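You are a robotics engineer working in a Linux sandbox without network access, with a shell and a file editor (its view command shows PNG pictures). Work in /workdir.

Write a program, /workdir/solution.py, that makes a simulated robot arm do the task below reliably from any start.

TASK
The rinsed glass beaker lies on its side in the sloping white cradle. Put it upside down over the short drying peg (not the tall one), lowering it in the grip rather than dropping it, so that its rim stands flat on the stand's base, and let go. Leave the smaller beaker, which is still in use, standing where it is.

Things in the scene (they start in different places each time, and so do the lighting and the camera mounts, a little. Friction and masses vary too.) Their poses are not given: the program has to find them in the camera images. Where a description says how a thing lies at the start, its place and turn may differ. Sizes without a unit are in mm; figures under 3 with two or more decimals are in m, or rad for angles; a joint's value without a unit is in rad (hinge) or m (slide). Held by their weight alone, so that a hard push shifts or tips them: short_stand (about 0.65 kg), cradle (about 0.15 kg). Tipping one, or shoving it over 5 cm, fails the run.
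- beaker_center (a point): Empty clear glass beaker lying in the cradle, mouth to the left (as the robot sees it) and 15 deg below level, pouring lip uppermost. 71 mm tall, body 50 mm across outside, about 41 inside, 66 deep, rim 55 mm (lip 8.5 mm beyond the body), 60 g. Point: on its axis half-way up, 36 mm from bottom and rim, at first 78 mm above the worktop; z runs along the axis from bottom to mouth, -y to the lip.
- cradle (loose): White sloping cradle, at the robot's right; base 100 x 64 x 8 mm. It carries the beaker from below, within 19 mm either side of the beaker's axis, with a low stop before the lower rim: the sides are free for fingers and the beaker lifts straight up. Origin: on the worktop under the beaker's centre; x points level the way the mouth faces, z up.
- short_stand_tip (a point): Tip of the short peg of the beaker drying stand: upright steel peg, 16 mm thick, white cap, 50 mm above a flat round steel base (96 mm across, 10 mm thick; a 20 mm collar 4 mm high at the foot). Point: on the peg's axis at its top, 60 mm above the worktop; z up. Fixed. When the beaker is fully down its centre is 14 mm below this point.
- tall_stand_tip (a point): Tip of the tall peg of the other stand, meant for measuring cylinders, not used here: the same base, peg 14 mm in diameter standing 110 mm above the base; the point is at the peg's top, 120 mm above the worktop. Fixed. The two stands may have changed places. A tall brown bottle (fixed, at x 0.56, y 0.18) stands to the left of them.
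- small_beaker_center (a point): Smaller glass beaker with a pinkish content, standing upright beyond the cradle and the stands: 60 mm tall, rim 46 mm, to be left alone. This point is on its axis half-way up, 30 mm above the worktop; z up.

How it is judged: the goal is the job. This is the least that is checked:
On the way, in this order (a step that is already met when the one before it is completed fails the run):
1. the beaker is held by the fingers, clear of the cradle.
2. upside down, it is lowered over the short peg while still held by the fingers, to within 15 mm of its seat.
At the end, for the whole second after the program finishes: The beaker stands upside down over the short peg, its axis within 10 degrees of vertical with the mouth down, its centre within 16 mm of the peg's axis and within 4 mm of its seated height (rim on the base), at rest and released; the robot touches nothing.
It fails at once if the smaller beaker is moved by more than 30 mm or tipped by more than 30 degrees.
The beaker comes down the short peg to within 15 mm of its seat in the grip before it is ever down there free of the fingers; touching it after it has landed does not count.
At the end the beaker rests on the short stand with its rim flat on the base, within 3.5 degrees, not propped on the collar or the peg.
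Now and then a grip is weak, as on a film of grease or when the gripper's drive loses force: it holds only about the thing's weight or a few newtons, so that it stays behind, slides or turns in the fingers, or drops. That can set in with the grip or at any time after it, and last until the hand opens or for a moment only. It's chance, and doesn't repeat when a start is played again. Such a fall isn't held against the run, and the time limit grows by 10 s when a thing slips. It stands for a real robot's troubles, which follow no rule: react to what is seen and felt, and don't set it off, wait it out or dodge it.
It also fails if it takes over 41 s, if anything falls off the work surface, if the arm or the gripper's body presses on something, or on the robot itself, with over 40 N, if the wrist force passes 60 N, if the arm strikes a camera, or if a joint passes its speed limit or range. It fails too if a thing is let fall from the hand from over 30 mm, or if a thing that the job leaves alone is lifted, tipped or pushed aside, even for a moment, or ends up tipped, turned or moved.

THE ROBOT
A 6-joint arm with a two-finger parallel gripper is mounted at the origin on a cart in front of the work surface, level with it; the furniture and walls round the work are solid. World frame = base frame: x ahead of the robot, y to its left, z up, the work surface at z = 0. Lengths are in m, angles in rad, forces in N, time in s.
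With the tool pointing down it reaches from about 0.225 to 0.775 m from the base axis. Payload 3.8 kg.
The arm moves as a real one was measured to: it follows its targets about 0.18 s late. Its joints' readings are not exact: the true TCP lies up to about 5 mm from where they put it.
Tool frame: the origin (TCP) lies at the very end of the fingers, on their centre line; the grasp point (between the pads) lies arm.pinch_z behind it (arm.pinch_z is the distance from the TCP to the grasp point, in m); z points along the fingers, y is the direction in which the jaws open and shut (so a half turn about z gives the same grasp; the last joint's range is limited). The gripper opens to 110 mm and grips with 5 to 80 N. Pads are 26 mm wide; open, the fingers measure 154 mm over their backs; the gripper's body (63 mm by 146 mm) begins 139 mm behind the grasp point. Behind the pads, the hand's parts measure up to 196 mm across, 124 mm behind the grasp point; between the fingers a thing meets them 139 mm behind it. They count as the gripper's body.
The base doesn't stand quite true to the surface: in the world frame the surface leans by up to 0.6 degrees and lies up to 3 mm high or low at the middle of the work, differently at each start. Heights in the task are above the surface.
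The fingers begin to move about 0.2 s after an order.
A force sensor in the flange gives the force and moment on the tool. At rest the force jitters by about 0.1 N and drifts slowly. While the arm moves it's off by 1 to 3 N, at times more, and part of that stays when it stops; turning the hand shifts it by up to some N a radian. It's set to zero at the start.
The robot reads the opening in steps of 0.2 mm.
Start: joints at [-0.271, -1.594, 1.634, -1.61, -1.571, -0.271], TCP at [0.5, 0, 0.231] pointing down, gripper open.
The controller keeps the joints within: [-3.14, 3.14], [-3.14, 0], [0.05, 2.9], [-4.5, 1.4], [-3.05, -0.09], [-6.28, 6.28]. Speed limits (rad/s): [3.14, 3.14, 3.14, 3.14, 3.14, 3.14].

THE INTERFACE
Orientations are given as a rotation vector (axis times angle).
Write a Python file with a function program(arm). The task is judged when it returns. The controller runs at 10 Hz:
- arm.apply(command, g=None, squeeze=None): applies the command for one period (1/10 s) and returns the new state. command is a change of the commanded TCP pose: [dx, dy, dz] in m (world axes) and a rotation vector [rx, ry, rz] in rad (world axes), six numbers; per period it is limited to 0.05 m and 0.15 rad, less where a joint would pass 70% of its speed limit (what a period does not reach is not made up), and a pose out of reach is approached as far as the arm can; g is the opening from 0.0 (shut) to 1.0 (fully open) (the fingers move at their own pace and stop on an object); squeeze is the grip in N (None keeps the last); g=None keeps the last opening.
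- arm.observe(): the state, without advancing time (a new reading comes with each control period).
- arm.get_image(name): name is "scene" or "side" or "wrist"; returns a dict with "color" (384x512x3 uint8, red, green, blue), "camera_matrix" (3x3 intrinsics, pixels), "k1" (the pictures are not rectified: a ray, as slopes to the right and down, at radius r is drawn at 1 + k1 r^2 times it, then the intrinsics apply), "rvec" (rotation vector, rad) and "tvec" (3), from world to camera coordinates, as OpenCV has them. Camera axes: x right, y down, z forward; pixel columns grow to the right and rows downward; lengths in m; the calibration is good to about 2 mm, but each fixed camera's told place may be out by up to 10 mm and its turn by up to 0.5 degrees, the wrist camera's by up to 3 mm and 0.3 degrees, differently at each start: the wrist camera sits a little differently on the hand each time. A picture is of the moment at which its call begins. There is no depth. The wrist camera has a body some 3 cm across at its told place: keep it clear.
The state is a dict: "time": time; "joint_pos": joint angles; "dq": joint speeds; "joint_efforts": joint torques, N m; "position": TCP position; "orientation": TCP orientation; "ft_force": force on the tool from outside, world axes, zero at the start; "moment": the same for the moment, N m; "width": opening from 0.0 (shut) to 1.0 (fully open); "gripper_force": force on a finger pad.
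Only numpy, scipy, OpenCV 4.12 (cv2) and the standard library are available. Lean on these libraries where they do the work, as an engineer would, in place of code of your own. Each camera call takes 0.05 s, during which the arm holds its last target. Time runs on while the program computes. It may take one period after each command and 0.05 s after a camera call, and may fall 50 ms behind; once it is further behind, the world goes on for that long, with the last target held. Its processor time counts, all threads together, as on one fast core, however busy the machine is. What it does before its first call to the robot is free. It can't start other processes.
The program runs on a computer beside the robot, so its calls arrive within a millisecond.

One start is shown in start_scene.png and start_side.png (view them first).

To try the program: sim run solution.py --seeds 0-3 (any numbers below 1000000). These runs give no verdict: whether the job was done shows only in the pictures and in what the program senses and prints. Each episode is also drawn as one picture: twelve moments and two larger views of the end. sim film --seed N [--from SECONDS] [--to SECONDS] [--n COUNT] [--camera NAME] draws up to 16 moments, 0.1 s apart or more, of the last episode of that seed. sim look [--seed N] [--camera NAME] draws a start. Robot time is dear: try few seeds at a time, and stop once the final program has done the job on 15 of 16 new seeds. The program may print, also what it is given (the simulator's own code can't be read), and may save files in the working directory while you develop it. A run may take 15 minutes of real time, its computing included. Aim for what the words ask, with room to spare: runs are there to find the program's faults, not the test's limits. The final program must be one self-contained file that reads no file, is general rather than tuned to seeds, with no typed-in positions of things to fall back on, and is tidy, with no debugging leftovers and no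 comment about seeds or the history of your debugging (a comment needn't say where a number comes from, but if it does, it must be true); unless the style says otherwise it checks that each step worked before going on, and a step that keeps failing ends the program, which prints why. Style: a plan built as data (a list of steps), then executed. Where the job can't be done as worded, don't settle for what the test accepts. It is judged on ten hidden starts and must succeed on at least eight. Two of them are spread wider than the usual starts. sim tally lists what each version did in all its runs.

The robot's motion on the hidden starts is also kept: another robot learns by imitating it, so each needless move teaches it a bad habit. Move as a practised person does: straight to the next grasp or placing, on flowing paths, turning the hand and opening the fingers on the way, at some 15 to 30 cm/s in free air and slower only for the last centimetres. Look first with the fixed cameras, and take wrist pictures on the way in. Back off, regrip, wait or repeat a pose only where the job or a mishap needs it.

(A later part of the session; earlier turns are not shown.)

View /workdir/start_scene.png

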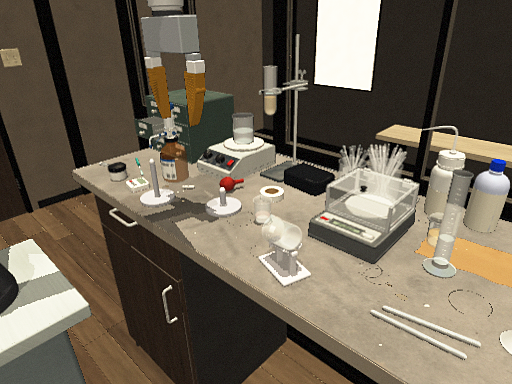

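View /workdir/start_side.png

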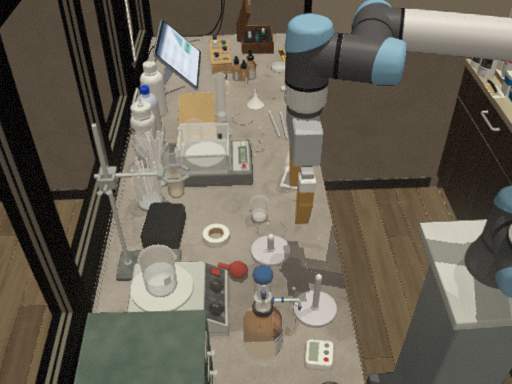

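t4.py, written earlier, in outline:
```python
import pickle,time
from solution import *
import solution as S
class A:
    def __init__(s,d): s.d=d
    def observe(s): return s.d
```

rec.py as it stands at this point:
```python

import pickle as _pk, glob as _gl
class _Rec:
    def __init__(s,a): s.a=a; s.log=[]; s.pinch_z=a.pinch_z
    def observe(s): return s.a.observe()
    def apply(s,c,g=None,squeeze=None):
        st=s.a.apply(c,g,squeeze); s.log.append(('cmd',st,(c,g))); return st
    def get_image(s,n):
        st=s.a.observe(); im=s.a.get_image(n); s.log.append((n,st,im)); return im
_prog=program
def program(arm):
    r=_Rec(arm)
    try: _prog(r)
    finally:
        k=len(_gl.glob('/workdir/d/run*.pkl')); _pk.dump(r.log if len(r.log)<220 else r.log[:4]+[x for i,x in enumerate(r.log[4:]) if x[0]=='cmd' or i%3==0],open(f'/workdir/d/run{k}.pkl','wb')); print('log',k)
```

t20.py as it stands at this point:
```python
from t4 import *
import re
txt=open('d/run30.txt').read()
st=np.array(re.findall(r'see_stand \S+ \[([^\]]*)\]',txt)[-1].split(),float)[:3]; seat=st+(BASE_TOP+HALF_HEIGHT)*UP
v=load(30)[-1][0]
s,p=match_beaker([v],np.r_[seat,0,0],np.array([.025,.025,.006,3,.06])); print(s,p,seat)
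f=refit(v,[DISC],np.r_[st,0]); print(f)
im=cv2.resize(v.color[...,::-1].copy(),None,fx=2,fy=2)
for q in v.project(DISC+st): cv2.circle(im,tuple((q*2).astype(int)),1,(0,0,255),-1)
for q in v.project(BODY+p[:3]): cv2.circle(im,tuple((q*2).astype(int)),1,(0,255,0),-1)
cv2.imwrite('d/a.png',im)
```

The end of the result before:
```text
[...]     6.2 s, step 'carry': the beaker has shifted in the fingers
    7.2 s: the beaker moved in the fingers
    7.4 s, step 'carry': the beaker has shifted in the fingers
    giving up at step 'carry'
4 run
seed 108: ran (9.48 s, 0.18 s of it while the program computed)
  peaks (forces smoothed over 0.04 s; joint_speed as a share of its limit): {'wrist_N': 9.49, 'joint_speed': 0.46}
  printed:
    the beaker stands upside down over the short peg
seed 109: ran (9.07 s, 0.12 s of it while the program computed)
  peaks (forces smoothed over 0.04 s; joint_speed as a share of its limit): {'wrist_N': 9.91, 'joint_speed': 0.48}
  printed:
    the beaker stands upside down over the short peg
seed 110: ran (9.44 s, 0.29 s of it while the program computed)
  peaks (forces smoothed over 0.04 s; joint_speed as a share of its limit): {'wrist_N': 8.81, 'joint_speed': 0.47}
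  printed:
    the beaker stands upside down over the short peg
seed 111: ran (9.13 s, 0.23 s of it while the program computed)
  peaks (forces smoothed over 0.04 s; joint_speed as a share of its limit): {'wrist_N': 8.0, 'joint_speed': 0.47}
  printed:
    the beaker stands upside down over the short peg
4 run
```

```bash
cd /workdir && sim film --seed 107 --from 3.2 --to 8.6 --n 16 --camera wrist; sim film --seed 105 --from 2.8 --to 10.2 --n 16 --camera wrist; ls pics | grep 107
```

```text
picture: /workdir/pics/part_2_107.png
picture: /workdir/pics/part_3_105.png
film_51_107.png
part_2_107.png
```

View /workdir/pics/part_2_107.png

View /workdir/pics/film_51_107.png

View /workdir/pics/part_3_105.png

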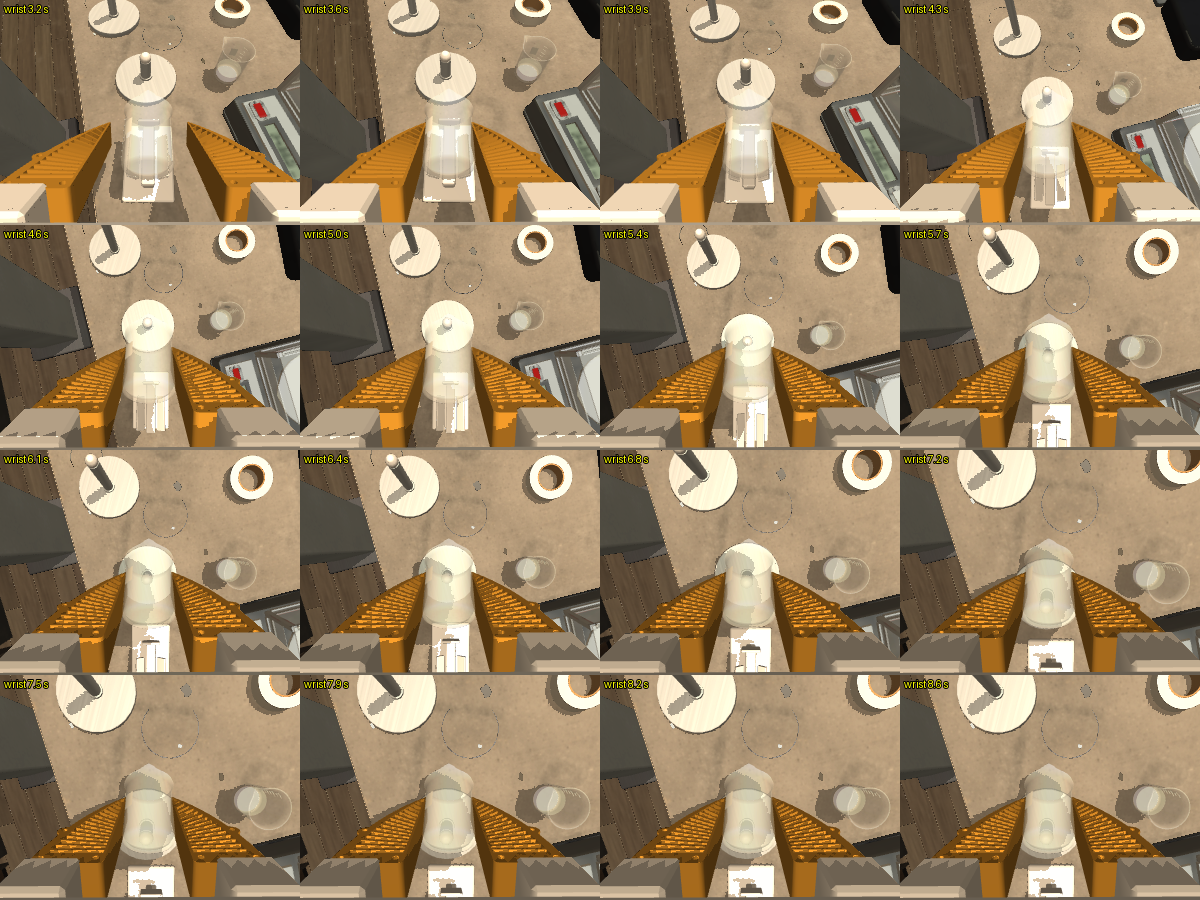

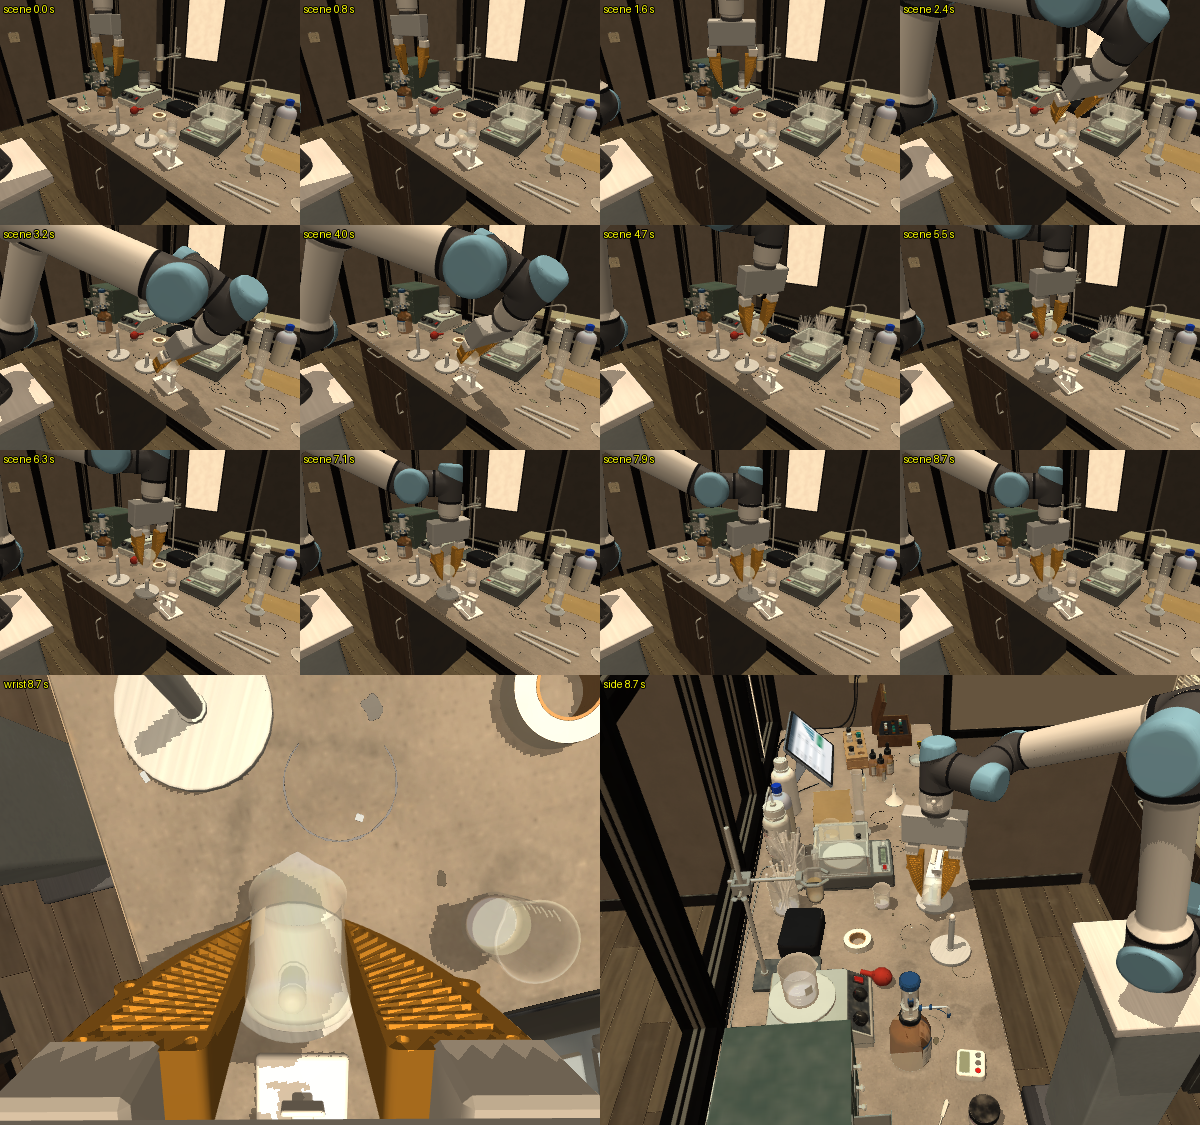

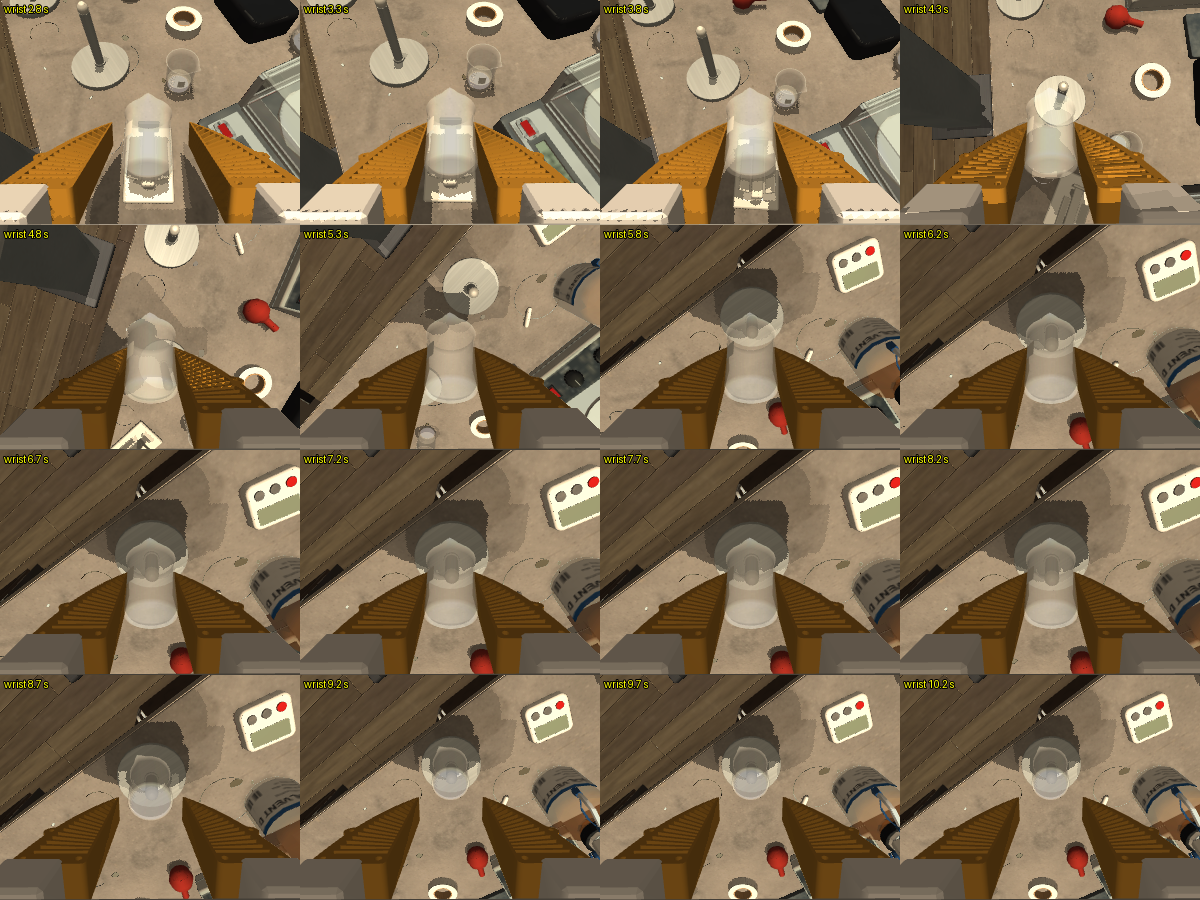

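```bash
cd /workdir && cp solution.py v4.py && sed -i 's/len(r.log)<220/len(r.log)<400/' rec.py && cat dbg.py && cat solution.py dbg.py rec.py > dev.py && sim run dev.py --seeds 107 | grep -E "seed|log|moved|step" ; sim run dev.py --seeds 105 | grep -E "seed|log|moved|step"; for k in 34 35; do echo $k; grep -E "see_hold|reach|carry|lower" d/run$k.txt | cut -c1-140; done
```

```text

np.set_printoptions(precision=4,suppress=True,linewidth=200)
import time as _t, functools as _ft
_T=[]; _M=[]
def _wrap(name,info):
    f=getattr(Job,name)
    @_ft.wraps(f)
    def g(self,*a):
        t=_t.process_time(); n=len(_M)
        r=f(self,*a); _T.append(f"{self.robot.state['time']:.2f} {name} {_t.process_time()-t:.3f} {info(self,r,_M[n:])}"); return r
    setattr(Job,name,g); return f,g
_mb=match_beaker
def match_beaker(*a,**k):
    r=_mb(*a,**k); _M.append((round(float(r[0]),2),r[1])); return r
_m=dict([
_wrap('see_cradle',lambda s,r,m:(r,s.cradle)),
_wrap('see_beaker',lambda s,r,m:(r,m)),
_wrap('see_hold',lambda s,r,m:(s.hold,m[0][0],round(s.robot.width,4),round(s.robot.state['gripper_force'],1),s.robot.forces[-1].round(1))),
_wrap('see_stand',lambda s,r,m:s.short[:3]),
_wrap('see_seated',lambda s,r,m:(r,m[0][0],m[0][1]-np.r_[s.seat(),0,0])),
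_wrap('unchanged',lambda s,r,m:round(float(r),2)),
_wrap('loose_guesses',lambda s,r,m:[g[0] for g in r[::2]]),
_wrap('search',lambda s,r,m:(r,s.beaker,m[2::2])),
_wrap('survey',lambda s,r,m:(s.short[:3],s.tall[:2],s.cradle,s.small)),
_wrap('reach',lambda s,r,m:(s.robot.target,[x[0] for x in m])),
_wrap('carry',lambda s,r,m:s.robot.target),
_wrap('check_ends',lambda s,r,m:[x[0] for x in m]),
_wrap('lay_down',lambda s,r,m:s.robot.target),
_wrap('lower',lambda s,r,m:(r,s.beaker[:3]-s.seat(),np.array(s.robot.forces[-6:])[:,2].round(1))),
])
for _k in PLANS: PLANS[_k]=[_m.get(s,s) for s in PLANS[_k]]
_p0=program
def program(arm):
    try: _p0(arm)
    finally:
        import glob
        k=len(glob.glob('/workdir/d/run*.pkl')); open(f'/workdir/d/run{k}.txt','w').write('\n'.join(_T)+'\n')
        for l in _T:
            if 'see_' not in l or 'seated' in l: print(l.replace('array','').replace('np.float64',''))
seed 107: ran (8.67 s, 0.17 s of it while the program computed)
    4.0 s: the beaker moved in the fingers
    4.3 s: the beaker moved in the fingers
    4.6 s: the beaker moved in the fingers
    4.8 s, step 'carry': the beaker has shifted in the fingers
    5.6 s: the beaker moved in the fingers
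    5.7 s, step 'carry': the beaker has shifted in the fingers
    6.0 s: the beaker moved in the fingers
    6.2 s, step 'carry': the beaker has shifted in the fingers
    7.2 s: the beaker moved in the fingers
    7.4 s, step 'carry': the beaker has shifted in the fingers
    giving up at step 'carry'
    log 34
seed 107 drawn, picture: /workdir/pics/film_56_107.png
seed 105: ran (9.17 s, 0.17 s of it while the program computed)
    3.8 s: the beaker moved in the fingers
    5.0 s: the beaker moved in the fingers
    log 35
seed 105 drawn, picture: /workdir/pics/film_57_105.png
34
3.12 reach 0.397 (array([ 0.4588, -0.3682,  0.0789,  1.3158,  0.6981]), [])
3.52 see_hold 0.056 (array([ 0.0032, -0.0014,  0.0131,  0.2543]), 0.32, 0.0478, 15.0, array([1.2, 2.2, 1.5]))
3.67 see_hold 0.044 (array([ 0.0032, -0.0014,  0.0131,  0.2543]), 0.32, 0.0478, 15.0, array([ 1.1,  2.1, -0.5]))
3.82 see_hold 0.044 (array([ 0.0032, -0.0014,  0.0131,  0.2543]), 0.35, 0.0478, 15.0, array([ 0.6,  2.3, -1.3]))
3.97 see_hold 0.048 (array([ 0.0083, -0.0016,  0.0196,  0.1169]), 0.35, 0.0478, 15.0, array([ 0.6,  0.9, -2.6]))
4.12 see_hold 0.036 (array([ 0.0083, -0.0016,  0.0196,  0.1169]), 0.33, 0.0474, 26.0, array([-0.2, -0.5, -1. ]))
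4.27 see_hold 0.048 (array([ 0.006 , -0.0005,  0.0171, -0.0815]), 0.3, 0.0474, 26.0, array([0.7, 1.1, 1.3]))
4.42 see_hold 0.048 (array([ 0.006 , -0.0005,  0.0171, -0.0815]), 0.3, 0.0474, 26.0, array([ 0.7,  1.4, -0.5]))
4.57 see_hold 0.044 (array([ 0.0101, -0.0006,  0.0191, -0.1495]), 0.32, 0.0474, 26.0, array([ 1.5,  0.8, -1.1]))
4.82 see_hold 0.032 (array([ 0.0101, -0.0006,  0.0191, -0.1495]), 0.3, 0.0474, 26.0, array([ 0.9,  1.5, -0.2]))
4.97 see_hold 0.052 (array([ 0.0101, -0.0006,  0.0191, -0.1495]), 0.33, 0.0474, 26.0, array([ 1.3,  1.7, -0.6]))
5.12 see_hold 0.040 (array([ 0.0101, -0.0006,  0.0191, -0.1495]), 0.31, 0.0474, 26.0, array([ 0.6,  0.6, -0.6]))
5.27 see_hold 0.044 (array([ 0.0101, -0.0006,  0.0191, -0.1495]), 0.31, 0.0474, 26.0, array([ 0.4, -0.4,  0.2]))
5.42 see_hold 0.048 (array([ 0.0101, -0.0006,  0.0191, -0.1495]), 0.29, 0.0474, 26.0, array([1.6, 3.6, 2.2]))
5.57 see_hold 0.035 (array([ 0.005 , -0.0003,  0.0125, -0.1182]), 0.33, 0.0474, 26.0, array([0.8, 3.9, 1.1]))
5.72 see_hold 0.020 (array([ 0.0083, -0.0005,  0.0127, -0.1461]), 0.36, 0.0474, 26.0, array([ 1.6,  3.6, -5.5]))
5.87 see_hold 0.048 (array([ 0.0083, -0.0005,  0.0127, -0.1461]), 0.33, 0.0474, 26.0, array([0.9, 2.4, 0.1]))
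6.02 see_hold 0.048 (array([ 0.0027, -0.0001,  0.0112, -0.073 ]), 0.33, 0.0474, 26.0, array([1.6, 2.2, 1.3]))
6.17 see_hold 0.036 (array([ 0.0065, -0.0003,  0.0125, -0.084 ]), 0.36, 0.0474, 26.0, array([ 1.4,  3.1, -2.9]))
6.32 see_hold 0.040 (array([ 0.0065, -0.0003,  0.0125, -0.084 ]), 0.32, 0.0474, 26.0, array([0.3, 1.8, 0.2]))
6.47 see_hold 0.028 (array([ 0.0065, -0.0003,  0.0125, -0.084 ]), 0.33, 0.0474, 26.0, array([0.8, 1.7, 0.5]))
6.62 see_hold 0.032 (array([ 0.0065, -0.0003,  0.0125, -0.084 ]), 0.32, 0.0474, 26.0, array([1.8, 2.9, 1.3]))
6.77 see_hold 0.040 (array([ 0.0065, -0.0003,  0.0125, -0.084 ]), 0.36, 0.0474, 26.0, array([ 1.8,  3.1, -0.8]))
6.92 see_hold 0.044 (array([ 0.0065, -0.0003,  0.0125, -0.084 ]), 0.33, 0.0474, 26.0, array([ 1.7,  2. , -0.5]))
7.07 see_hold 0.030 (array([ 0.0065, -0.0003,  0.0125, -0.084 ]), 0.34, 0.0474, 26.0, array([1.4, 5.5, 2.2]))
7.22 see_hold 0.056 (array([ 0.0034, -0.0019,  0.0069, -0.0191]), 0.32, 0.0474, 26.0, array([1.6, 4.7, 2.1]))
35
2.92 reach 0.340 (array([ 0.5123, -0.3388,  0.0814,  1.12  ,  0.6981]), [])
3.32 see_hold 0.052 (array([-0.0126, -0.0027,  0.0221,  0.2883]), 0.33, 0.0478, 15.0, array([-4. , -3.6, -0.5]))
3.47 see_hold 0.044 (array([-0.0126, -0.0027,  0.0221,  0.2883]), 0.36, 0.0478, 15.0, array([-4.1, -3.5, -1.5]))
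3.62 see_hold 0.052 (array([-0.0123, -0.0027,  0.0253,  0.2782]), 0.35, 0.0478, 15.0, array([-4.1, -3.6, -3.2]))
3.77 see_hold 0.052 (array([-0.0058, -0.0052,  0.0371,  0.3497]), 0.39, 0.0478, 15.0, array([-3.4, -5.4, -4.6]))
3.92 see_hold 0.048 (array([-0.0058, -0.0052,  0.0371,  0.3497]), 0.31, 0.0474, 26.0, array([-4.1, -6.8, -2.1]))
4.07 see_hold 0.044 (array([-0.0058, -0.0052,  0.0371,  0.3497]), 0.29, 0.0474, 26.0, array([-4.1, -5.3, -0.2]))
4.22 see_hold 0.052 (array([-0.0058, -0.0052,  0.0371,  0.3497]), 0.29, 0.0474, 26.0, array([-3.9, -6.4, -0.6]))
4.37 see_hold 0.048 (array([-0.0058, -0.0052,  0.0371,  0.3497]), 0.29, 0.0474, 26.0, array([-1.9, -5.1, -0.7]))
4.52 see_hold 0.035 (array([-0.0058, -0.0052,  0.0371,  0.3497]), 0.25, 0.0474, 26.0, array([-2.1, -6.3, -1. ]))
4.67 see_hold 0.028 (array([ 0.0012, -0.0041,  0.0133,  0.6378]), 0.41, 0.0474, 26.0, array([-1.5, -3.6, -0.7]))
4.82 see_hold 0.028 (array([ 0.0012, -0.0041,  0.0133,  0.6378]), 0.43, 0.0474, 26.0, array([-2.9, -4.4, -0.2]))
4.97 see_hold 0.056 (array([-0.0033, -0.0029,  0.005 ,  0.6009]), 0.48, 0.0474, 26.0, array([-3.2, -5.2, -0.1]))
5.12 see_hold 0.052 (array([-0.0033, -0.0029,  0.005 ,  0.6009]), 0.56, 0.0474, 26.0, array([-2.7, -3.2, -1.4]))
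5.27 see_hold 0.048 (array([-0.0033, -0.0029,  0.005 ,  0.6009]), 0.58, 0.0474, 26.0, array([-2.7, -4.5, -0.4]))
5.42 see_hold 0.044 (array([-0.0033, -0.0029,  0.005 ,  0.6009]), 0.59, 0.0474, 26.0, array([-4.3, -5.1, -0.1]))
5.57 see_hold 0.048 (array([-0.0033, -0.0029,  0.005 ,  0.6009]), 0.6, 0.0474, 26.0, array([-2.9, -3.9,  1.3]))
5.72 see_hold 0.043 (array([-0.0033, -0.0029,  0.005 ,  0.6009]), 0.61, 0.0474, 26.0, array([-3.8, -2.6, -0.6]))
5.87 see_hold 0.060 (array([-0.0039, -0.0027,  0.0034,  0.6078]), 0.6, 0.0474, 26.0, array([-3.7, -2.6, -2. ]))
6.02 see_hold 0.052 (array([-0.0039, -0.0027,  0.0034,  0.6078]), 0.56, 0.0474, 26.0, array([-5.3, -2.4, -1.8]))
6.17 see_hold 0.048 (array([-0.0039, -0.0027,  0.0034,  0.6078]), 0.53, 0.0474, 26.0, array([-4.6, -2.6, -1.5]))
6.32 carry 1.412 [ 0.4483  0.0593  0.055   2.5163 -0.6078]
6.92 lower 0.012 (np.True_, array([ 0.0002, -0.0001,  0.001 ]), array([-2.1, -2.3, -1.5,  0.6,  3.1,  6.8]))
```

```bash
cd /workdir && cat > t21.py <<'E'
from t4 import *
import sys
tiles=[]
for k,ts,u in ((34,(3.5,4.5,5.6,7.2),[-.0025,-.0012,.006,.61]),(35,(3.3,3.8,4.4,5.6),[-.0033,-.0029,.005,.605])):
    F=load(k); row=[];row2=[]
    for t in ts:
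        v,h,w,tt=min(F,key=lambda f:abs(f[3]-t))
        s,p=match_beaker([v],np.array(u),np.array([.003,.003,.004,.04]),lambda x:held(h,x))
        print(k,tt,round(s,2),p)
        Z=2
        im=cv2.resize(v.color[...,::-1].copy(),None,fx=Z,fy=Z,interpolation=cv2.INTER_CUBIC)
        e=cv2.resize((np.linalg.norm(v.edges,axis=2)*255).clip(0,255).astype(np.uint8),None,fx=Z,fy=Z); e=cv2.cvtColor(e,cv2.COLOR_GRAY2BGR)
        P=held(h,p[None])[0]; ax=axis_of(P[3],P[4]); a=np.cross(ax,UP);a/=np.linalg.norm(a);b=np.cross(ax,a)
        for r,z in CIRCLES:
            for th in np.linspace(0,6.28,24):
                q=v.project(P[:3]+z*ax+r*(np.cos(th)*a+np.sin(th)*b)); cv2.circle(e,tuple((q*Z+Z/2).astype(int)),2,(0,0,255),-1)
        row.append(im[260:660,360:660]); row2.append(e[260:660,360:660])
    tiles+= [np.hstack(row),np.hstack(row2)]
cv2.imwrite('d/a.png',np.vstack(tiles))
E
python t21.py
```

View /workdir/d/a.png

```text
34 3.5167 0.33 [-0.0019 -0.0005  0.0039  0.6454]
34 4.5667 0.43 [-0.0036 -0.0007  0.005   0.5703]
34 5.5667 0.49 [-0.0026 -0.0007  0.0064  0.6043]
34 7.2167 0.5 [-0.0025 -0.0008  0.0069  0.6143]
35 3.3167 0.35 [-0.003  -0.0029  0.0013  0.6437]
35 3.7667 0.37 [-0.0029 -0.0026  0.0052  0.6268]
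35 4.3667 0.45 [-0.0026 -0.0024  0.0055  0.6319]
35 5.5667 0.6 [-0.0039 -0.0027  0.0037  0.6069]
```

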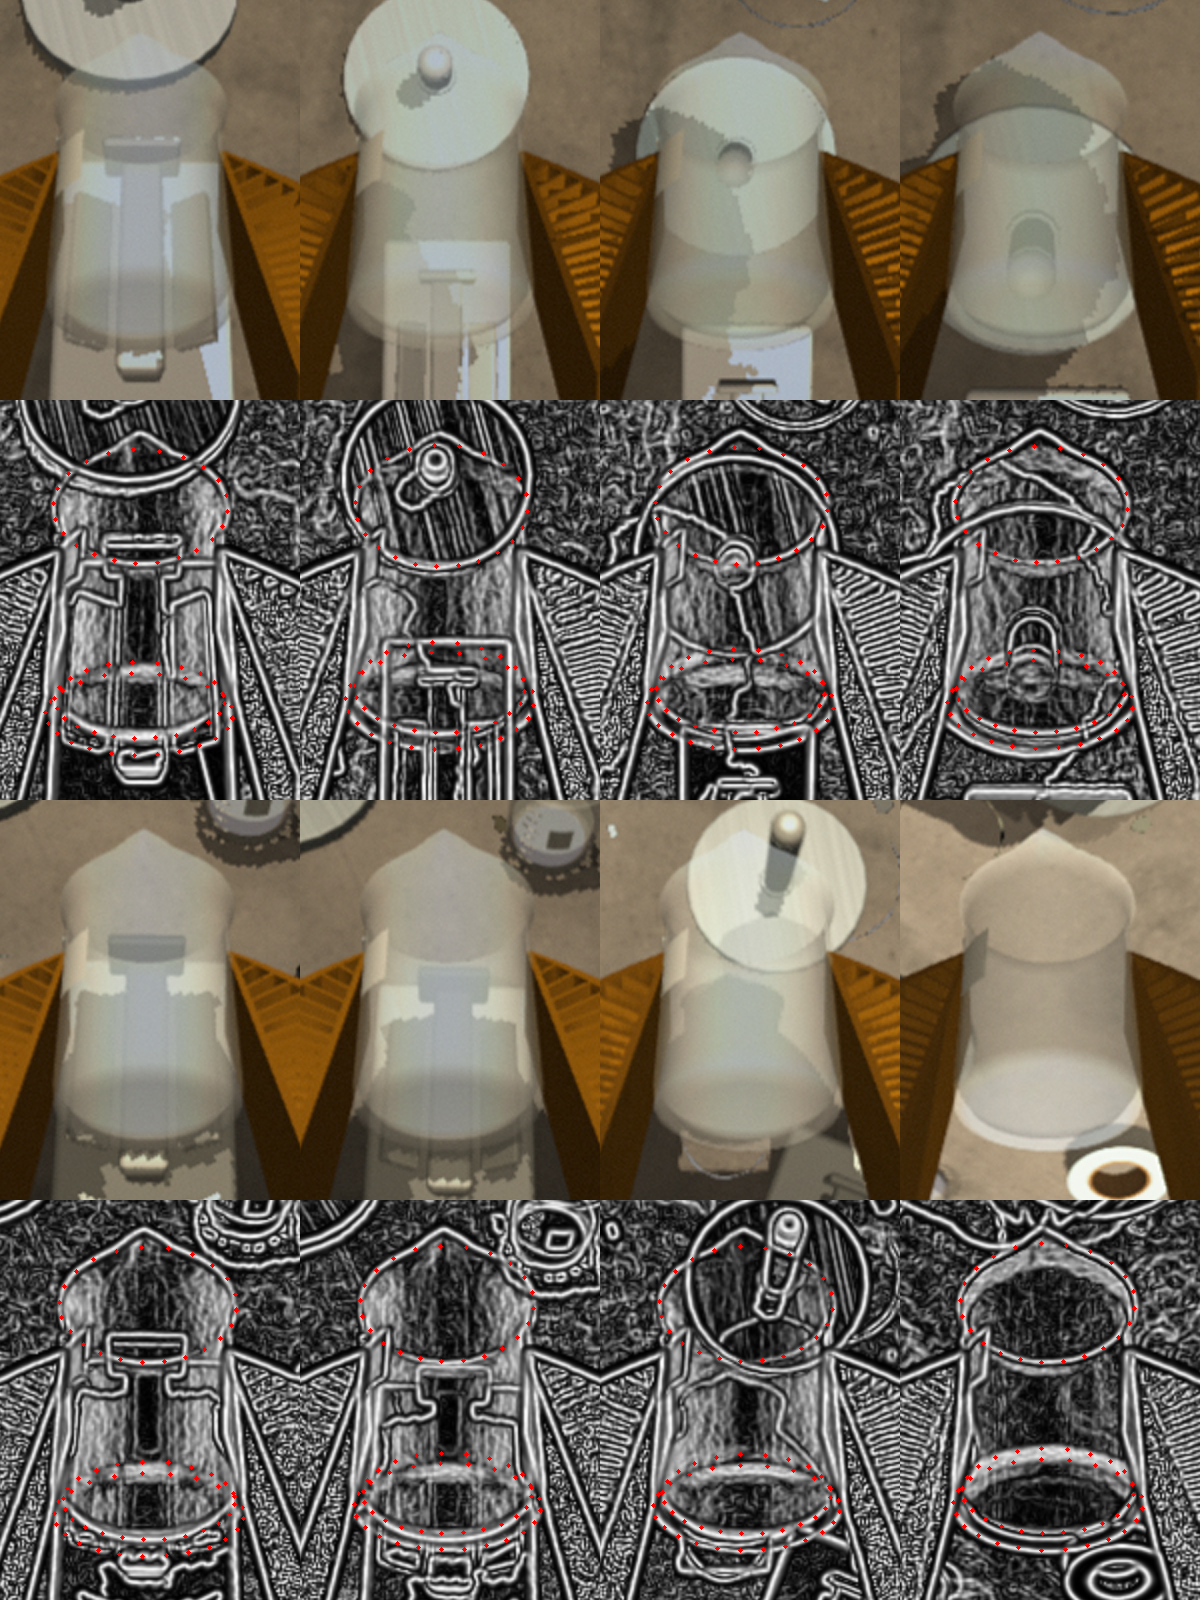

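```bash
cd /workdir && cat > t22.py <<'E'
from t4 import *
from copy import copy
import sys
from multiprocessing import Pool
def one(k):
    F=load(k)
    fr=[]; 
    for f in F:
        if .0455<f[2]<.0495: fr.append(f)
        elif fr: break
    if len(fr)<8: return None
    r=differential_evolution(lambda u:-np.mean([beaker_score(v,held(h,u.T)) for v,h,*_ in fr[3::2]],0),[(-.008,.004),(-.004,.004),(-.002,.014),(.55,.68)],vectorized=True,updating='deferred',polish=False,maxiter=30,tol=0,rng=0)
    U=r.x; rows=[]; ema=None
    rng=np.random.default_rng(1)
    for v,h,w,t in fr:
        ema=v.edges if ema is None else .6*ema+.4*v.edges
        v2=copy(v); v2.edges=ema; row=[]
        for vv in (v,v2):
            tw=lambda x:held(h,x)
            near=match_beaker([vv],U,np.array([.002,.002,.003,.04]),tw)[0]
            def cost(u):
                u=u.T; far=np.any(np.abs(u-U)>[.006,1,.010,.15],1)
                return -beaker_score(vv,held(h,u))*far
            b=np.array([U-[.02,.002,.03,.8],U+[.02,.002,.03,.8]]).T
            D=rng.uniform(b[:,0],b[:,1],(4000,4)); 
            f=differential_evolution(cost,b,init=D[np.argsort(cost(D.T))[:60]],vectorized=True,updating='deferred',polish=False,maxiter=25,tol=0,rng=0)
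            row+=[near,-f.fun]
        rows.append(row)
    return k,U,np.array(rows)
if __name__=='__main__':
    with Pool(4) as p: R=[r for r in p.map(one,[0,1,2,3,8,9,10,11,12,13,14,15,21,22,23,24,25,26,27,28,29,30,32,33,34,35]) if r]
    pickle.dump(R,open('d/R22.pkl','wb'))
    for k,U,r in R:
        print(k,U,len(r),'single: true min/med %.2f %.2f false max %.2f margin min %.2f'%(r[:,0].min(),np.median(r[:,0]),r[:,1].max(),(r[:,0]-r[:,1]).min()),'| ema: %.2f %.2f false max %.2f (late %.2f) margin %.2f (late %.2f)'%(r[:,2].min(),np.median(r[:,2]),r[:,3].max(),r[5:,3].max(),(r[:,2]-r[:,3]).min(),(r[5:,2]-r[5:,3]).min()))
E
time python t22.py
```

```text
0 [-0.0009  0.0001  0.014   0.6045] 19 single: true min/med 0.41 0.47 false max 0.44 margin min 0.05 | ema: 0.41 0.47 false max 0.40 (late 0.40) margin 0.05 (late 0.09)
1 [-0.0023  0.0021  0.0086  0.6043] 17 single: true min/med 0.43 0.53 false max 0.47 margin min 0.08 | ema: 0.43 0.49 false max 0.43 (late 0.43) margin 0.09 (late 0.13)
2 [-0.0023 -0.0008  0.0074  0.6113] 20 single: true min/med 0.36 0.47 false max 0.42 margin min -0.00 | ema: 0.36 0.44 false max 0.40 (late 0.40) margin 0.02 (late 0.02)
3 [-0.0017 -0.0005  0.0091  0.614 ] 26 single: true min/med 0.36 0.53 false max 0.49 margin min 0.00 | ema: 0.37 0.51 false max 0.47 (late 0.47) margin 0.04 (late 0.06)
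8 [-0.0025  0.0022  0.0065  0.615 ] 17 single: true min/med 0.43 0.47 false max 0.39 margin min 0.08 | ema: 0.43 0.47 false max 0.37 (late 0.37) margin 0.10 (late 0.10)
9 [-0.0029  0.0004  0.0045  0.6028] 25 single: true min/med 0.32 0.54 false max 0.53 margin min -0.02 | ema: 0.32 0.53 false max 0.50 (late 0.50) margin 0.01 (late 0.01)
10 [-0.0028 -0.0017  0.0054  0.6108] 17 single: true min/med 0.37 0.44 false max 0.42 margin min 0.02 | ema: 0.38 0.43 false max 0.36 (late 0.36) margin 0.06 (late 0.08)
11 [-0.0031 -0.0013  0.0071  0.5992] 18 single: true min/med 0.33 0.41 false max 0.38 margin min -0.04 | ema: 0.34 0.38 false max 0.37 (late 0.36) margin 0.00 (late 0.01)
12 [-0.0019 -0.0005  0.0078  0.6003] 19 single: true min/med 0.44 0.52 false max 0.44 margin min 0.08 | ema: 0.45 0.51 false max 0.42 (late 0.42) margin 0.12 (late 0.12)
13 [-0.0025  0.0004  0.0064  0.6032] 19 single: true min/med 0.38 0.46 false max 0.43 margin min -0.01 | ema: 0.39 0.43 false max 0.40 (late 0.40) margin 0.01 (late 0.05)
14 [-0.0021  0.0003  0.0055  0.6146] 24 single: true min/med 0.34 0.46 false max 0.48 margin min -0.03 | ema: 0.35 0.45 false max 0.43 (late 0.43) margin -0.00 (late 0.01)
15 [-0.003   0.0029  0.0067  0.6085] 19 single: true min/med 0.39 0.49 false max 0.48 margin min -0.01 | ema: 0.40 0.49 false max 0.45 (late 0.45) margin 0.02 (late 0.07)
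21 [-0.0026 -0.0003  0.0063  0.6018] 18 single: true min/med 0.37 0.49 false max 0.51 margin min 0.02 | ema: 0.36 0.46 false max 0.46 (late 0.46) margin 0.03 (late 0.08)
22 [-0.0008 -0.0003  0.008   0.6077] 13 single: true min/med 0.38 0.43 false max 0.47 margin min -0.00 | ema: 0.37 0.39 false max 0.41 (late 0.41) margin 0.03 (late 0.06)
23 [-0.0031 -0.0004  0.0058  0.5967] 17 single: true min/med 0.32 0.41 false max 0.41 margin min -0.01 | ema: 0.32 0.36 false max 0.38 (late 0.38) margin 0.03 (late 0.04)
24 [-0.0025  0.0025  0.0051  0.6252] 18 single: true min/med 0.35 0.43 false max 0.43 margin min -0.04 | ema: 0.36 0.39 false max 0.40 (late 0.39) margin -0.04 (late 0.05)
25 [-0.0025  0.0025  0.0051  0.6252] 18 single: true min/med 0.35 0.43 false max 0.43 margin min -0.04 | ema: 0.36 0.39 false max 0.40 (late 0.39) margin -0.04 (late 0.05)
26 [-0.0028  0.0008  0.0069  0.6005] 10 single: true min/med 0.35 0.41 false max 0.45 margin min 0.01 | ema: 0.36 0.39 false max 0.38 (late 0.38) margin 0.03 (late 0.10)
27 [-0.003  -0.0021  0.005   0.6125] 18 single: true min/med 0.37 0.52 false max 0.47 margin min 0.02 | ema: 0.37 0.49 false max 0.43 (late 0.43) margin 0.03 (late 0.10)
30 [-0.0032 -0.0003  0.0065  0.5873] 13 single: true min/med 0.39 0.45 false max 0.39 margin min 0.04 | ema: 0.39 0.45 false max 0.35 (late 0.35) margin 0.05 (late 0.11)
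32 [-0.0033 -0.0025  0.0057  0.6098] 8 single: true min/med 0.40 0.40 false max 0.36 margin min 0.04 | ema: 0.39 0.40 false max 0.35 (late 0.33) margin 0.04 (late 0.09)
33 [-0.0032 -0.0002  0.0063  0.5905] 13 single: true min/med 0.40 0.45 false max 0.40 margin min 0.03 | ema: 0.40 0.47 false max 0.35 (late 0.34) margin 0.05 (late 0.12)
34 [-0.0026 -0.0007  0.0064  0.604 ] 25 single: true min/med 0.30 0.47 false max 0.45 margin min -0.07 | ema: 0.29 0.44 false max 0.41 (late 0.41) margin -0.04 (late 0.01)
35 [-0.0037 -0.0026  0.0041  0.606 ] 20 single: true min/med 0.33 0.53 false max 0.49 margin min -0.02 | ema: 0.34 0.50 false max 0.44 (late 0.44) margin -0.02 (late 0.00)

real	0m39.127s
user	1m59.168s
sys	0m6.945s
```

```bash
cd /workdir && cat > t23.py <<'E'
from t4 import *
from copy import copy
from multiprocessing import Pool
R={k:U for k,U,_ in pickle.load(open('d/R22.pkl','rb'))}
def parts(view, poses):
    centre, axis = poses[:, None, :3], axis_of(poses[:, 3], poses[:, 4])[:, None]
    side = np.cross(axis, centre - view.eye)
    side /= np.linalg.norm(side, axis=-1, keepdims=True) + 1e-9
    front = np.cross(axis, side)
    a = (np.arange(18)[:, None] + 0.25) * np.pi / 9
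    radial, tangent = np.cos(a) * side + np.sin(a) * front, np.cos(a) * front - np.sin(a) * side
    z = np.linspace(-0.026, 0.022, 5)[:, None]
    points = np.hstack([centre + h * axis + r * radial for r, h in CIRCLES]
                       + [centre + z * axis + s * BODY_RADIUS * side for s in (-1, 1)])
    along = np.hstack([tangent] * len(CIRCLES) + [np.repeat(axis, 2 * len(z), 1)])
    pixels = view.project(points)
    return view.edge_along(pixels, view.project(points + 1e-4 * along) - pixels)
def variants(v):
    out={'base':(v,lambda e:e.mean(1))}
    for s,w in ((3,1),(2.5,.7),(4,1)):
        u=copy(v); u.edges=v.edges-w*cv2.GaussianBlur(v.edges,(0,0),s); out[f'ridge{s}_{w}']=(u,lambda e:e.mean(1))
    out['minend']=(v,lambda e:np.minimum(e[:,:18].mean(1),e[:,18:54].mean(1)))
    out['evenends']=(v,lambda e:(e[:,:18].mean(1)+e[:,18:54].mean(1))/2)
    u=out['ridge3_1'][0]
    out['ridge even']=(u,out['evenends'][1])
    out['ridge minend']=(u,out['minend'][1])
    return out
def one(k):
    F=load(k); fr=[]
    for f in F:
        if .0455<f[2]<.0495: fr.append(f)
        elif fr: break
    U=R[k]; rows=[]; rng=np.random.default_rng(1)
    for v,h,w,t in fr[::3]:
        row={}
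        for name,(vv,f) in variants(v).items():
            res=[]
            for lw,n in ((np.array([.002,.002,.003,.04]),300),(np.array([.02,.002,.03,.8]),3000)):
                def cost(u):
                    u=u.T; far=np.any(np.abs(u-U)>[.006,1,.010,.15],1) if n>300 else 1
                    return -f(parts(vv,held(h,u)))*far
                b=np.array([U-lw,U+lw]).T
                D=rng.uniform(b[:,0],b[:,1],(n,4))
                res.append(-differential_evolution(cost,b,init=D[np.argsort(cost(D.T))[:50]],vectorized=True,updating='deferred',polish=False,maxiter=20,tol=0,rng=0).fun)
            row[name]=res
        rows.append(row)
    return rows
if __name__=='__main__':
    with Pool(4) as p: rows=sum(p.map(one,list(R)),[])
    for n in rows[0]:
        a=np.array([r[n] for r in rows]); d=a[:,0]-a[:,1]
        print(f'{n:14s} true',np.percentile(a[:,0],[0,5,50]).round(2),'false',np.percentile(a[:,1],[50,95,100]).round(2),'margin',np.percentile(d,[0,5,25,50]).round(2),'ratio',np.percentile(a[:,0]/a[:,1],[0,5,25,50]).round(2))
E
time python t23.py
```

```text
base           true [0.31 0.35 0.46] false [0.35 0.46 0.51] margin [-0.04 -0.    0.06  0.1 ] ratio [0.9  1.   1.16 1.26]
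ridge3_1       true [0.16 0.18 0.23] false [0.12 0.15 0.19] margin [0.04 0.06 0.08 0.11] ratio [1.24 1.46 1.73 1.91]
ridge2.5_0.7   true [0.2  0.21 0.28] false [0.17 0.22 0.25] margin [0.02 0.05 0.08 0.11] ratio [1.08 1.29 1.48 1.63]
ridge4_1       true [0.19 0.2  0.26] false [0.14 0.18 0.2 ] margin [0.03 0.06 0.09 0.12] ratio [1.15 1.38 1.62 1.86]
minend         true [0.19 0.23 0.38] false [0.3  0.41 0.46] margin [-0.13 -0.08 -0.    0.08] ratio [0.6  0.76 0.99 1.25]
evenends       true [0.27 0.33 0.42] false [0.33 0.45 0.51] margin [-0.09 -0.01  0.04  0.08] ratio [0.75 0.96 1.11 1.25]
ridge even     true [0.13 0.18 0.23] false [0.12 0.16 0.18] margin [-0.02  0.05  0.08  0.1 ] ratio [0.89 1.37 1.57 1.82]
ridge minend   true [0.09 0.12 0.19] false [0.1  0.14 0.21] margin [-0.04  0.01  0.05  0.08] ratio [0.73 1.09 1.46 1.75]

real	0m44.054s
user	2m10.963s
sys	0m12.219s
```

```bash
cd /workdir && cat > t24.py <<'E'
from t4 import *
from copy import copy
from multiprocessing import Pool
import time
R={k:U for k,U,_ in pickle.load(open('d/R22.pkl','rb'))}
def mb(views, guess, leeway, tw, rng, n=700,pop=40,it=15,coarse=None,strategy="currenttobest1bin"):
    def cost(changes,vs=views):
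        poses = tw(guess + changes.T * leeway)
        return -np.mean([beaker_score(view, poses) for view in vs], axis=0)
    draws = rng.uniform(-1, 1, (n, len(guess)))
    draws[:100] *= np.linspace(0, 0.3, 100)[:, None]
    best = differential_evolution(
        cost, [(-1, 1)] * len(guess), init=draws[np.argsort(cost(draws.T,coarse or views))[:pop]], strategy=strategy,
        mutation=(0.4, 0.8), recombination=0.9, maxiter=it, tol=0, vectorized=True, updating="deferred",
        polish=False, rng=rng)
    return -best.fun, guess + best.x * leeway
def fld(v,a,b,w=1):
    u=copy(v); u.edges=(cv2.GaussianBlur(v.edges,(0,0),a) if a else v.edges)-w*cv2.GaussianBlur(v.edges,(0,0),b); return u
def one(k):
    F=load(k); fr=[]
    for f in F:
        if .0455<f[2]<.0495: fr.append(f)
        elif fr: break
    U=R[k]; rows=[]; rng=np.random.default_rng(k)
    for v,h,w,t in fr[::3]:
        tw=lambda x:held(h,x)
        r3=fld(v,0,3); r4=fld(v,0,4); d15=fld(v,1.5,5); d2=fld(v,2,6); d1=fld(v,1,4)
        V={'base':(v,{}),'r3':(r3,{}),'r4':(r4,{}),'r6':(fld(v,0,6),{}),'d1_4':(d1,{}),'d1.5_5':(d15,{}),'r4 c d1.5':(r4,dict(coarse=[d15])),'r4 c d2':(r4,dict(coarse=[d2])),'r4 n1500':(r4,dict(n=1500))}
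        for name,lw in (('prior',None),('narrow',np.array([.01,.002,.012,.2])),('wide',np.array([.02,.002,.024,.5]))):
            if lw is None: lw=np.array([.01,.004,.012,.2]); g=U+rng.uniform(-1,1,4)*[.003,.003,.004,.03]
            else: g=U+rng.uniform(-.8,.8,4)*lw*[1,.3,1,1]
            for n,(vv,kw) in V.items():
                s,p=mb([vv],g,lw,tw,rng,**kw)
                rows.append((name,n,np.all(np.abs(p-U)<[.004,1,.008,.1])))
    return rows
if __name__=='__main__':
    with Pool(4) as p: rows=sum(p.map(one,list(R)),[])
    for n in dict.fromkeys(r[1] for r in rows):
        print(f'{n:12s}',*[f'{a} {np.mean([r[2] for r in rows if r[:2]==(a,n)]):.2f}' for a in ('prior','narrow','wide')])
E
time python t24.py
```

```text
base         prior 0.97 narrow 0.99 wide 0.82
r3           prior 0.99 narrow 0.98 wide 0.78
r4           prior 1.00 narrow 1.00 wide 0.80
r6           prior 0.99 narrow 0.99 wide 0.93
d1_4         prior 0.99 narrow 0.99 wide 0.89
d1.5_5       prior 0.99 narrow 0.99 wide 0.93
r4 c d1.5    prior 1.00 narrow 0.99 wide 0.92
r4 c d2      prior 0.99 narrow 0.99 wide 0.91
r4 n1500     prior 0.99 narrow 0.99 wide 0.88

real	0m42.465s
user	2m15.598s
sys	0m3.103s
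```

```bash
cd /workdir && python - <<'E'
s=open('t23.py').read()
a=s.index("def variants"); b=s.index("def one")
s=s[:a]+'''def variants(v):
    out={}
    for a,b in ((0,4),(0,5),(0,6),(1,4),(1.5,5)):
        u=copy(v); u.edges=(cv2.GaussianBlur(v.edges,(0,0),a) if a else v.edges)-cv2.GaussianBlur(v.edges,(0,0),b); out[f'{a}_{b}']=(u,lambda e:e.mean(1))
    u=copy(v); u.edges=v.edges-cv2.blur(v.edges,(13,13)); out['box13']=(u,lambda e:e.mean(1))
    u=copy(v); u.edges=v.edges-cv2.blur(v.edges,(17,17)); out['box17']=(u,lambda e:e.mean(1))
    return out
'''+s[b:]
open('t25.py','w').write(s)
E
python t25.py
cat > t26.py <<'E'
from t4 import *
from copy import copy
import re
def fld(v,b):
    if not b: return v
    u=copy(v); u.edges=v.edges-cv2.GaussianBlur(v.edges,(0,0),b); return u
# seated: bare stand at the start / last frame
for b in (0,3,4,5):
    bare=[];true=[]
    for k in list(range(8,16))+[21,23,24,27,30,31,33,35]:
        txt=open(f'd/run{k}.txt').read()
        st=np.array(re.findall(r'see_stand \S+ \[([^\]]*)\]',txt)[-1].split(),float)[:3]; seat=st+(BASE_TOP+HALF_HEIGHT)*UP
        F=load(k)
        m=lambda v:match_beaker([fld(v,b)],np.r_[seat,0,0],np.array([.018,.018,.006,3,.06]))[0]
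        bare+= [m(F[i][0]) for i in (0,1,3,5,8)]; true.append(m(F[-1][0]))
    print(b,'bare',np.percentile(bare,[50,95,100]).round(2),'true',np.round(sorted(true),2))
# ends in the search
for k,q in ((32,[0.425,-0.11,0.028,2.3562,1.5708]),(17,[0.4498,-0.3667,0.0232,1.1531,1.6302]),(26,[0.577,-0.1112,0.0263,4.329,1.6163])):
    ts=[float(l.split()[0]) for l in open(f'd/run{k}.txt') if 'loose_guesses' in l]
    vs=[v for v,h,w,t in load(k) if ts[-2]<t<ts[-1]+.05]
    vs=[v for v in vs if np.all(np.abs(v.project(np.array(q[:3])) - (256, 150)) < (170, 130))]
    vs=[vs[len(vs)//4],vs[2*len(vs)//3],vs[-1]]
    for b in (0,2,3,4,5):
        ws=[fld(v,b) for v in vs]; o=[]
        for flip in (0,np.pi):
            g=np.array([q[0],q[1],.028,q[3]+flip,np.pi/2]); lw=np.array([.014,.014,.009,.2,.2])
            s,p=match_beaker(ws,match_beaker(ws,g,lw)[1],lw/3); o.append(f'{s:.3f} {p.round(3)}')
        print(k,b,*o)
E
python t26.py
```

```text
0_4            true [0.19 0.2  0.26] false [0.14 0.18 0.2 ] margin [0.01 0.06 0.1  0.12] ratio [1.07 1.37 1.68 1.89]
0_5            true [0.21 0.22 0.29] false [0.16 0.22 0.24] margin [-0.02  0.06  0.1   0.13] ratio [0.92 1.31 1.63 1.82]
0_6            true [0.22 0.23 0.31] false [0.17 0.24 0.26] margin [0.03 0.07 0.1  0.13] ratio [1.17 1.37 1.57 1.7 ]
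1_4            true [0.12 0.13 0.17] false [0.1  0.14 0.15] margin [-0.03  0.03  0.06  0.07] ratio [0.82 1.3  1.54 1.68]
1.5_5          true [0.1  0.11 0.15] false [0.1  0.14 0.16] margin [-0.    0.01  0.03  0.05] ratio [0.99 1.12 1.31 1.42]
box13          true [0.19 0.21 0.27] false [0.15 0.19 0.22] margin [-0.03  0.06  0.09  0.12] ratio [0.86 1.42 1.61 1.83]
box17          true [0.21 0.23 0.3 ] false [0.17 0.22 0.24] margin [0.05 0.06 0.1  0.13] ratio [1.27 1.35 1.6  1.76]
0 bare [0.18 0.25 0.26] true [0.46 0.48 0.5  0.51 0.52 0.52 0.52 0.55 0.56 0.56 0.56 0.56 0.57 0.57 0.6  0.6 ]
3 bare [0.09 0.12 0.12] true [0.19 0.2  0.21 0.22 0.22 0.23 0.24 0.24 0.24 0.24 0.24 0.25 0.25 0.27 0.28 0.28]
4 bare [0.1  0.15 0.15] true [0.21 0.22 0.24 0.25 0.26 0.28 0.28 0.28 0.29 0.29 0.29 0.3  0.3  0.31 0.31 0.32]
5 bare [0.11 0.17 0.18] true [0.26 0.27 0.27 0.28 0.29 0.31 0.31 0.32 0.32 0.32 0.33 0.33 0.34 0.34 0.35 0.35]
32 0 0.305 [ 0.421 -0.12   0.028  2.366  1.622] 0.332 [ 0.422 -0.114  0.035  5.509  1.594]
32 2 0.085 [ 0.423 -0.119  0.025  2.288  1.623] 0.102 [ 0.424 -0.112  0.035  5.528  1.595]
32 3 0.116 [ 0.42  -0.121  0.028  2.306  1.593] 0.139 [ 0.424 -0.112  0.035  5.527  1.592]
32 4 0.164 [ 0.421 -0.12   0.027  2.363  1.619] 0.175 [ 0.422 -0.114  0.034  5.507  1.595]
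32 5 0.193 [ 0.421 -0.12   0.028  2.365  1.623] 0.207 [ 0.422 -0.114  0.034  5.508  1.596]
17 0 0.380 [ 0.45  -0.366  0.023  1.155  1.631] 0.253 [ 0.452 -0.362  0.028  4.297  1.486]
17 2 0.156 [ 0.45  -0.366  0.023  1.151  1.632] 0.094 [ 0.45  -0.366  0.027  4.286  1.51 ]
17 3 0.203 [ 0.45  -0.366  0.023  1.151  1.629] 0.116 [ 0.45  -0.366  0.027  4.294  1.509]
17 4 0.234 [ 0.45  -0.366  0.023  1.154  1.63 ] 0.152 [ 0.452 -0.362  0.029  4.297  1.485]
17 5 0.256 [ 0.45  -0.366  0.023  1.154  1.63 ] 0.164 [ 0.452 -0.362  0.028  4.3    1.485]
26 0 0.297 [ 0.577 -0.111  0.028  4.336  1.593] 0.256 [ 0.573 -0.111  0.025  7.492  1.535]
26 2 0.082 [ 0.577 -0.111  0.028  4.345  1.603] 0.084 [ 0.573 -0.11   0.024  7.496  1.537]
26 3 0.118 [ 0.577 -0.111  0.027  4.337  1.611] 0.111 [ 0.573 -0.11   0.025  7.494  1.534]
26 4 0.147 [ 0.577 -0.111  0.027  4.337  1.611] 0.136 [ 0.573 -0.11   0.025  7.494  1.534]
26 5 0.171 [ 0.577 -0.111  0.027  4.339  1.607] 0.158 [ 0.573 -0.11   0.025  7.494  1.534]
```

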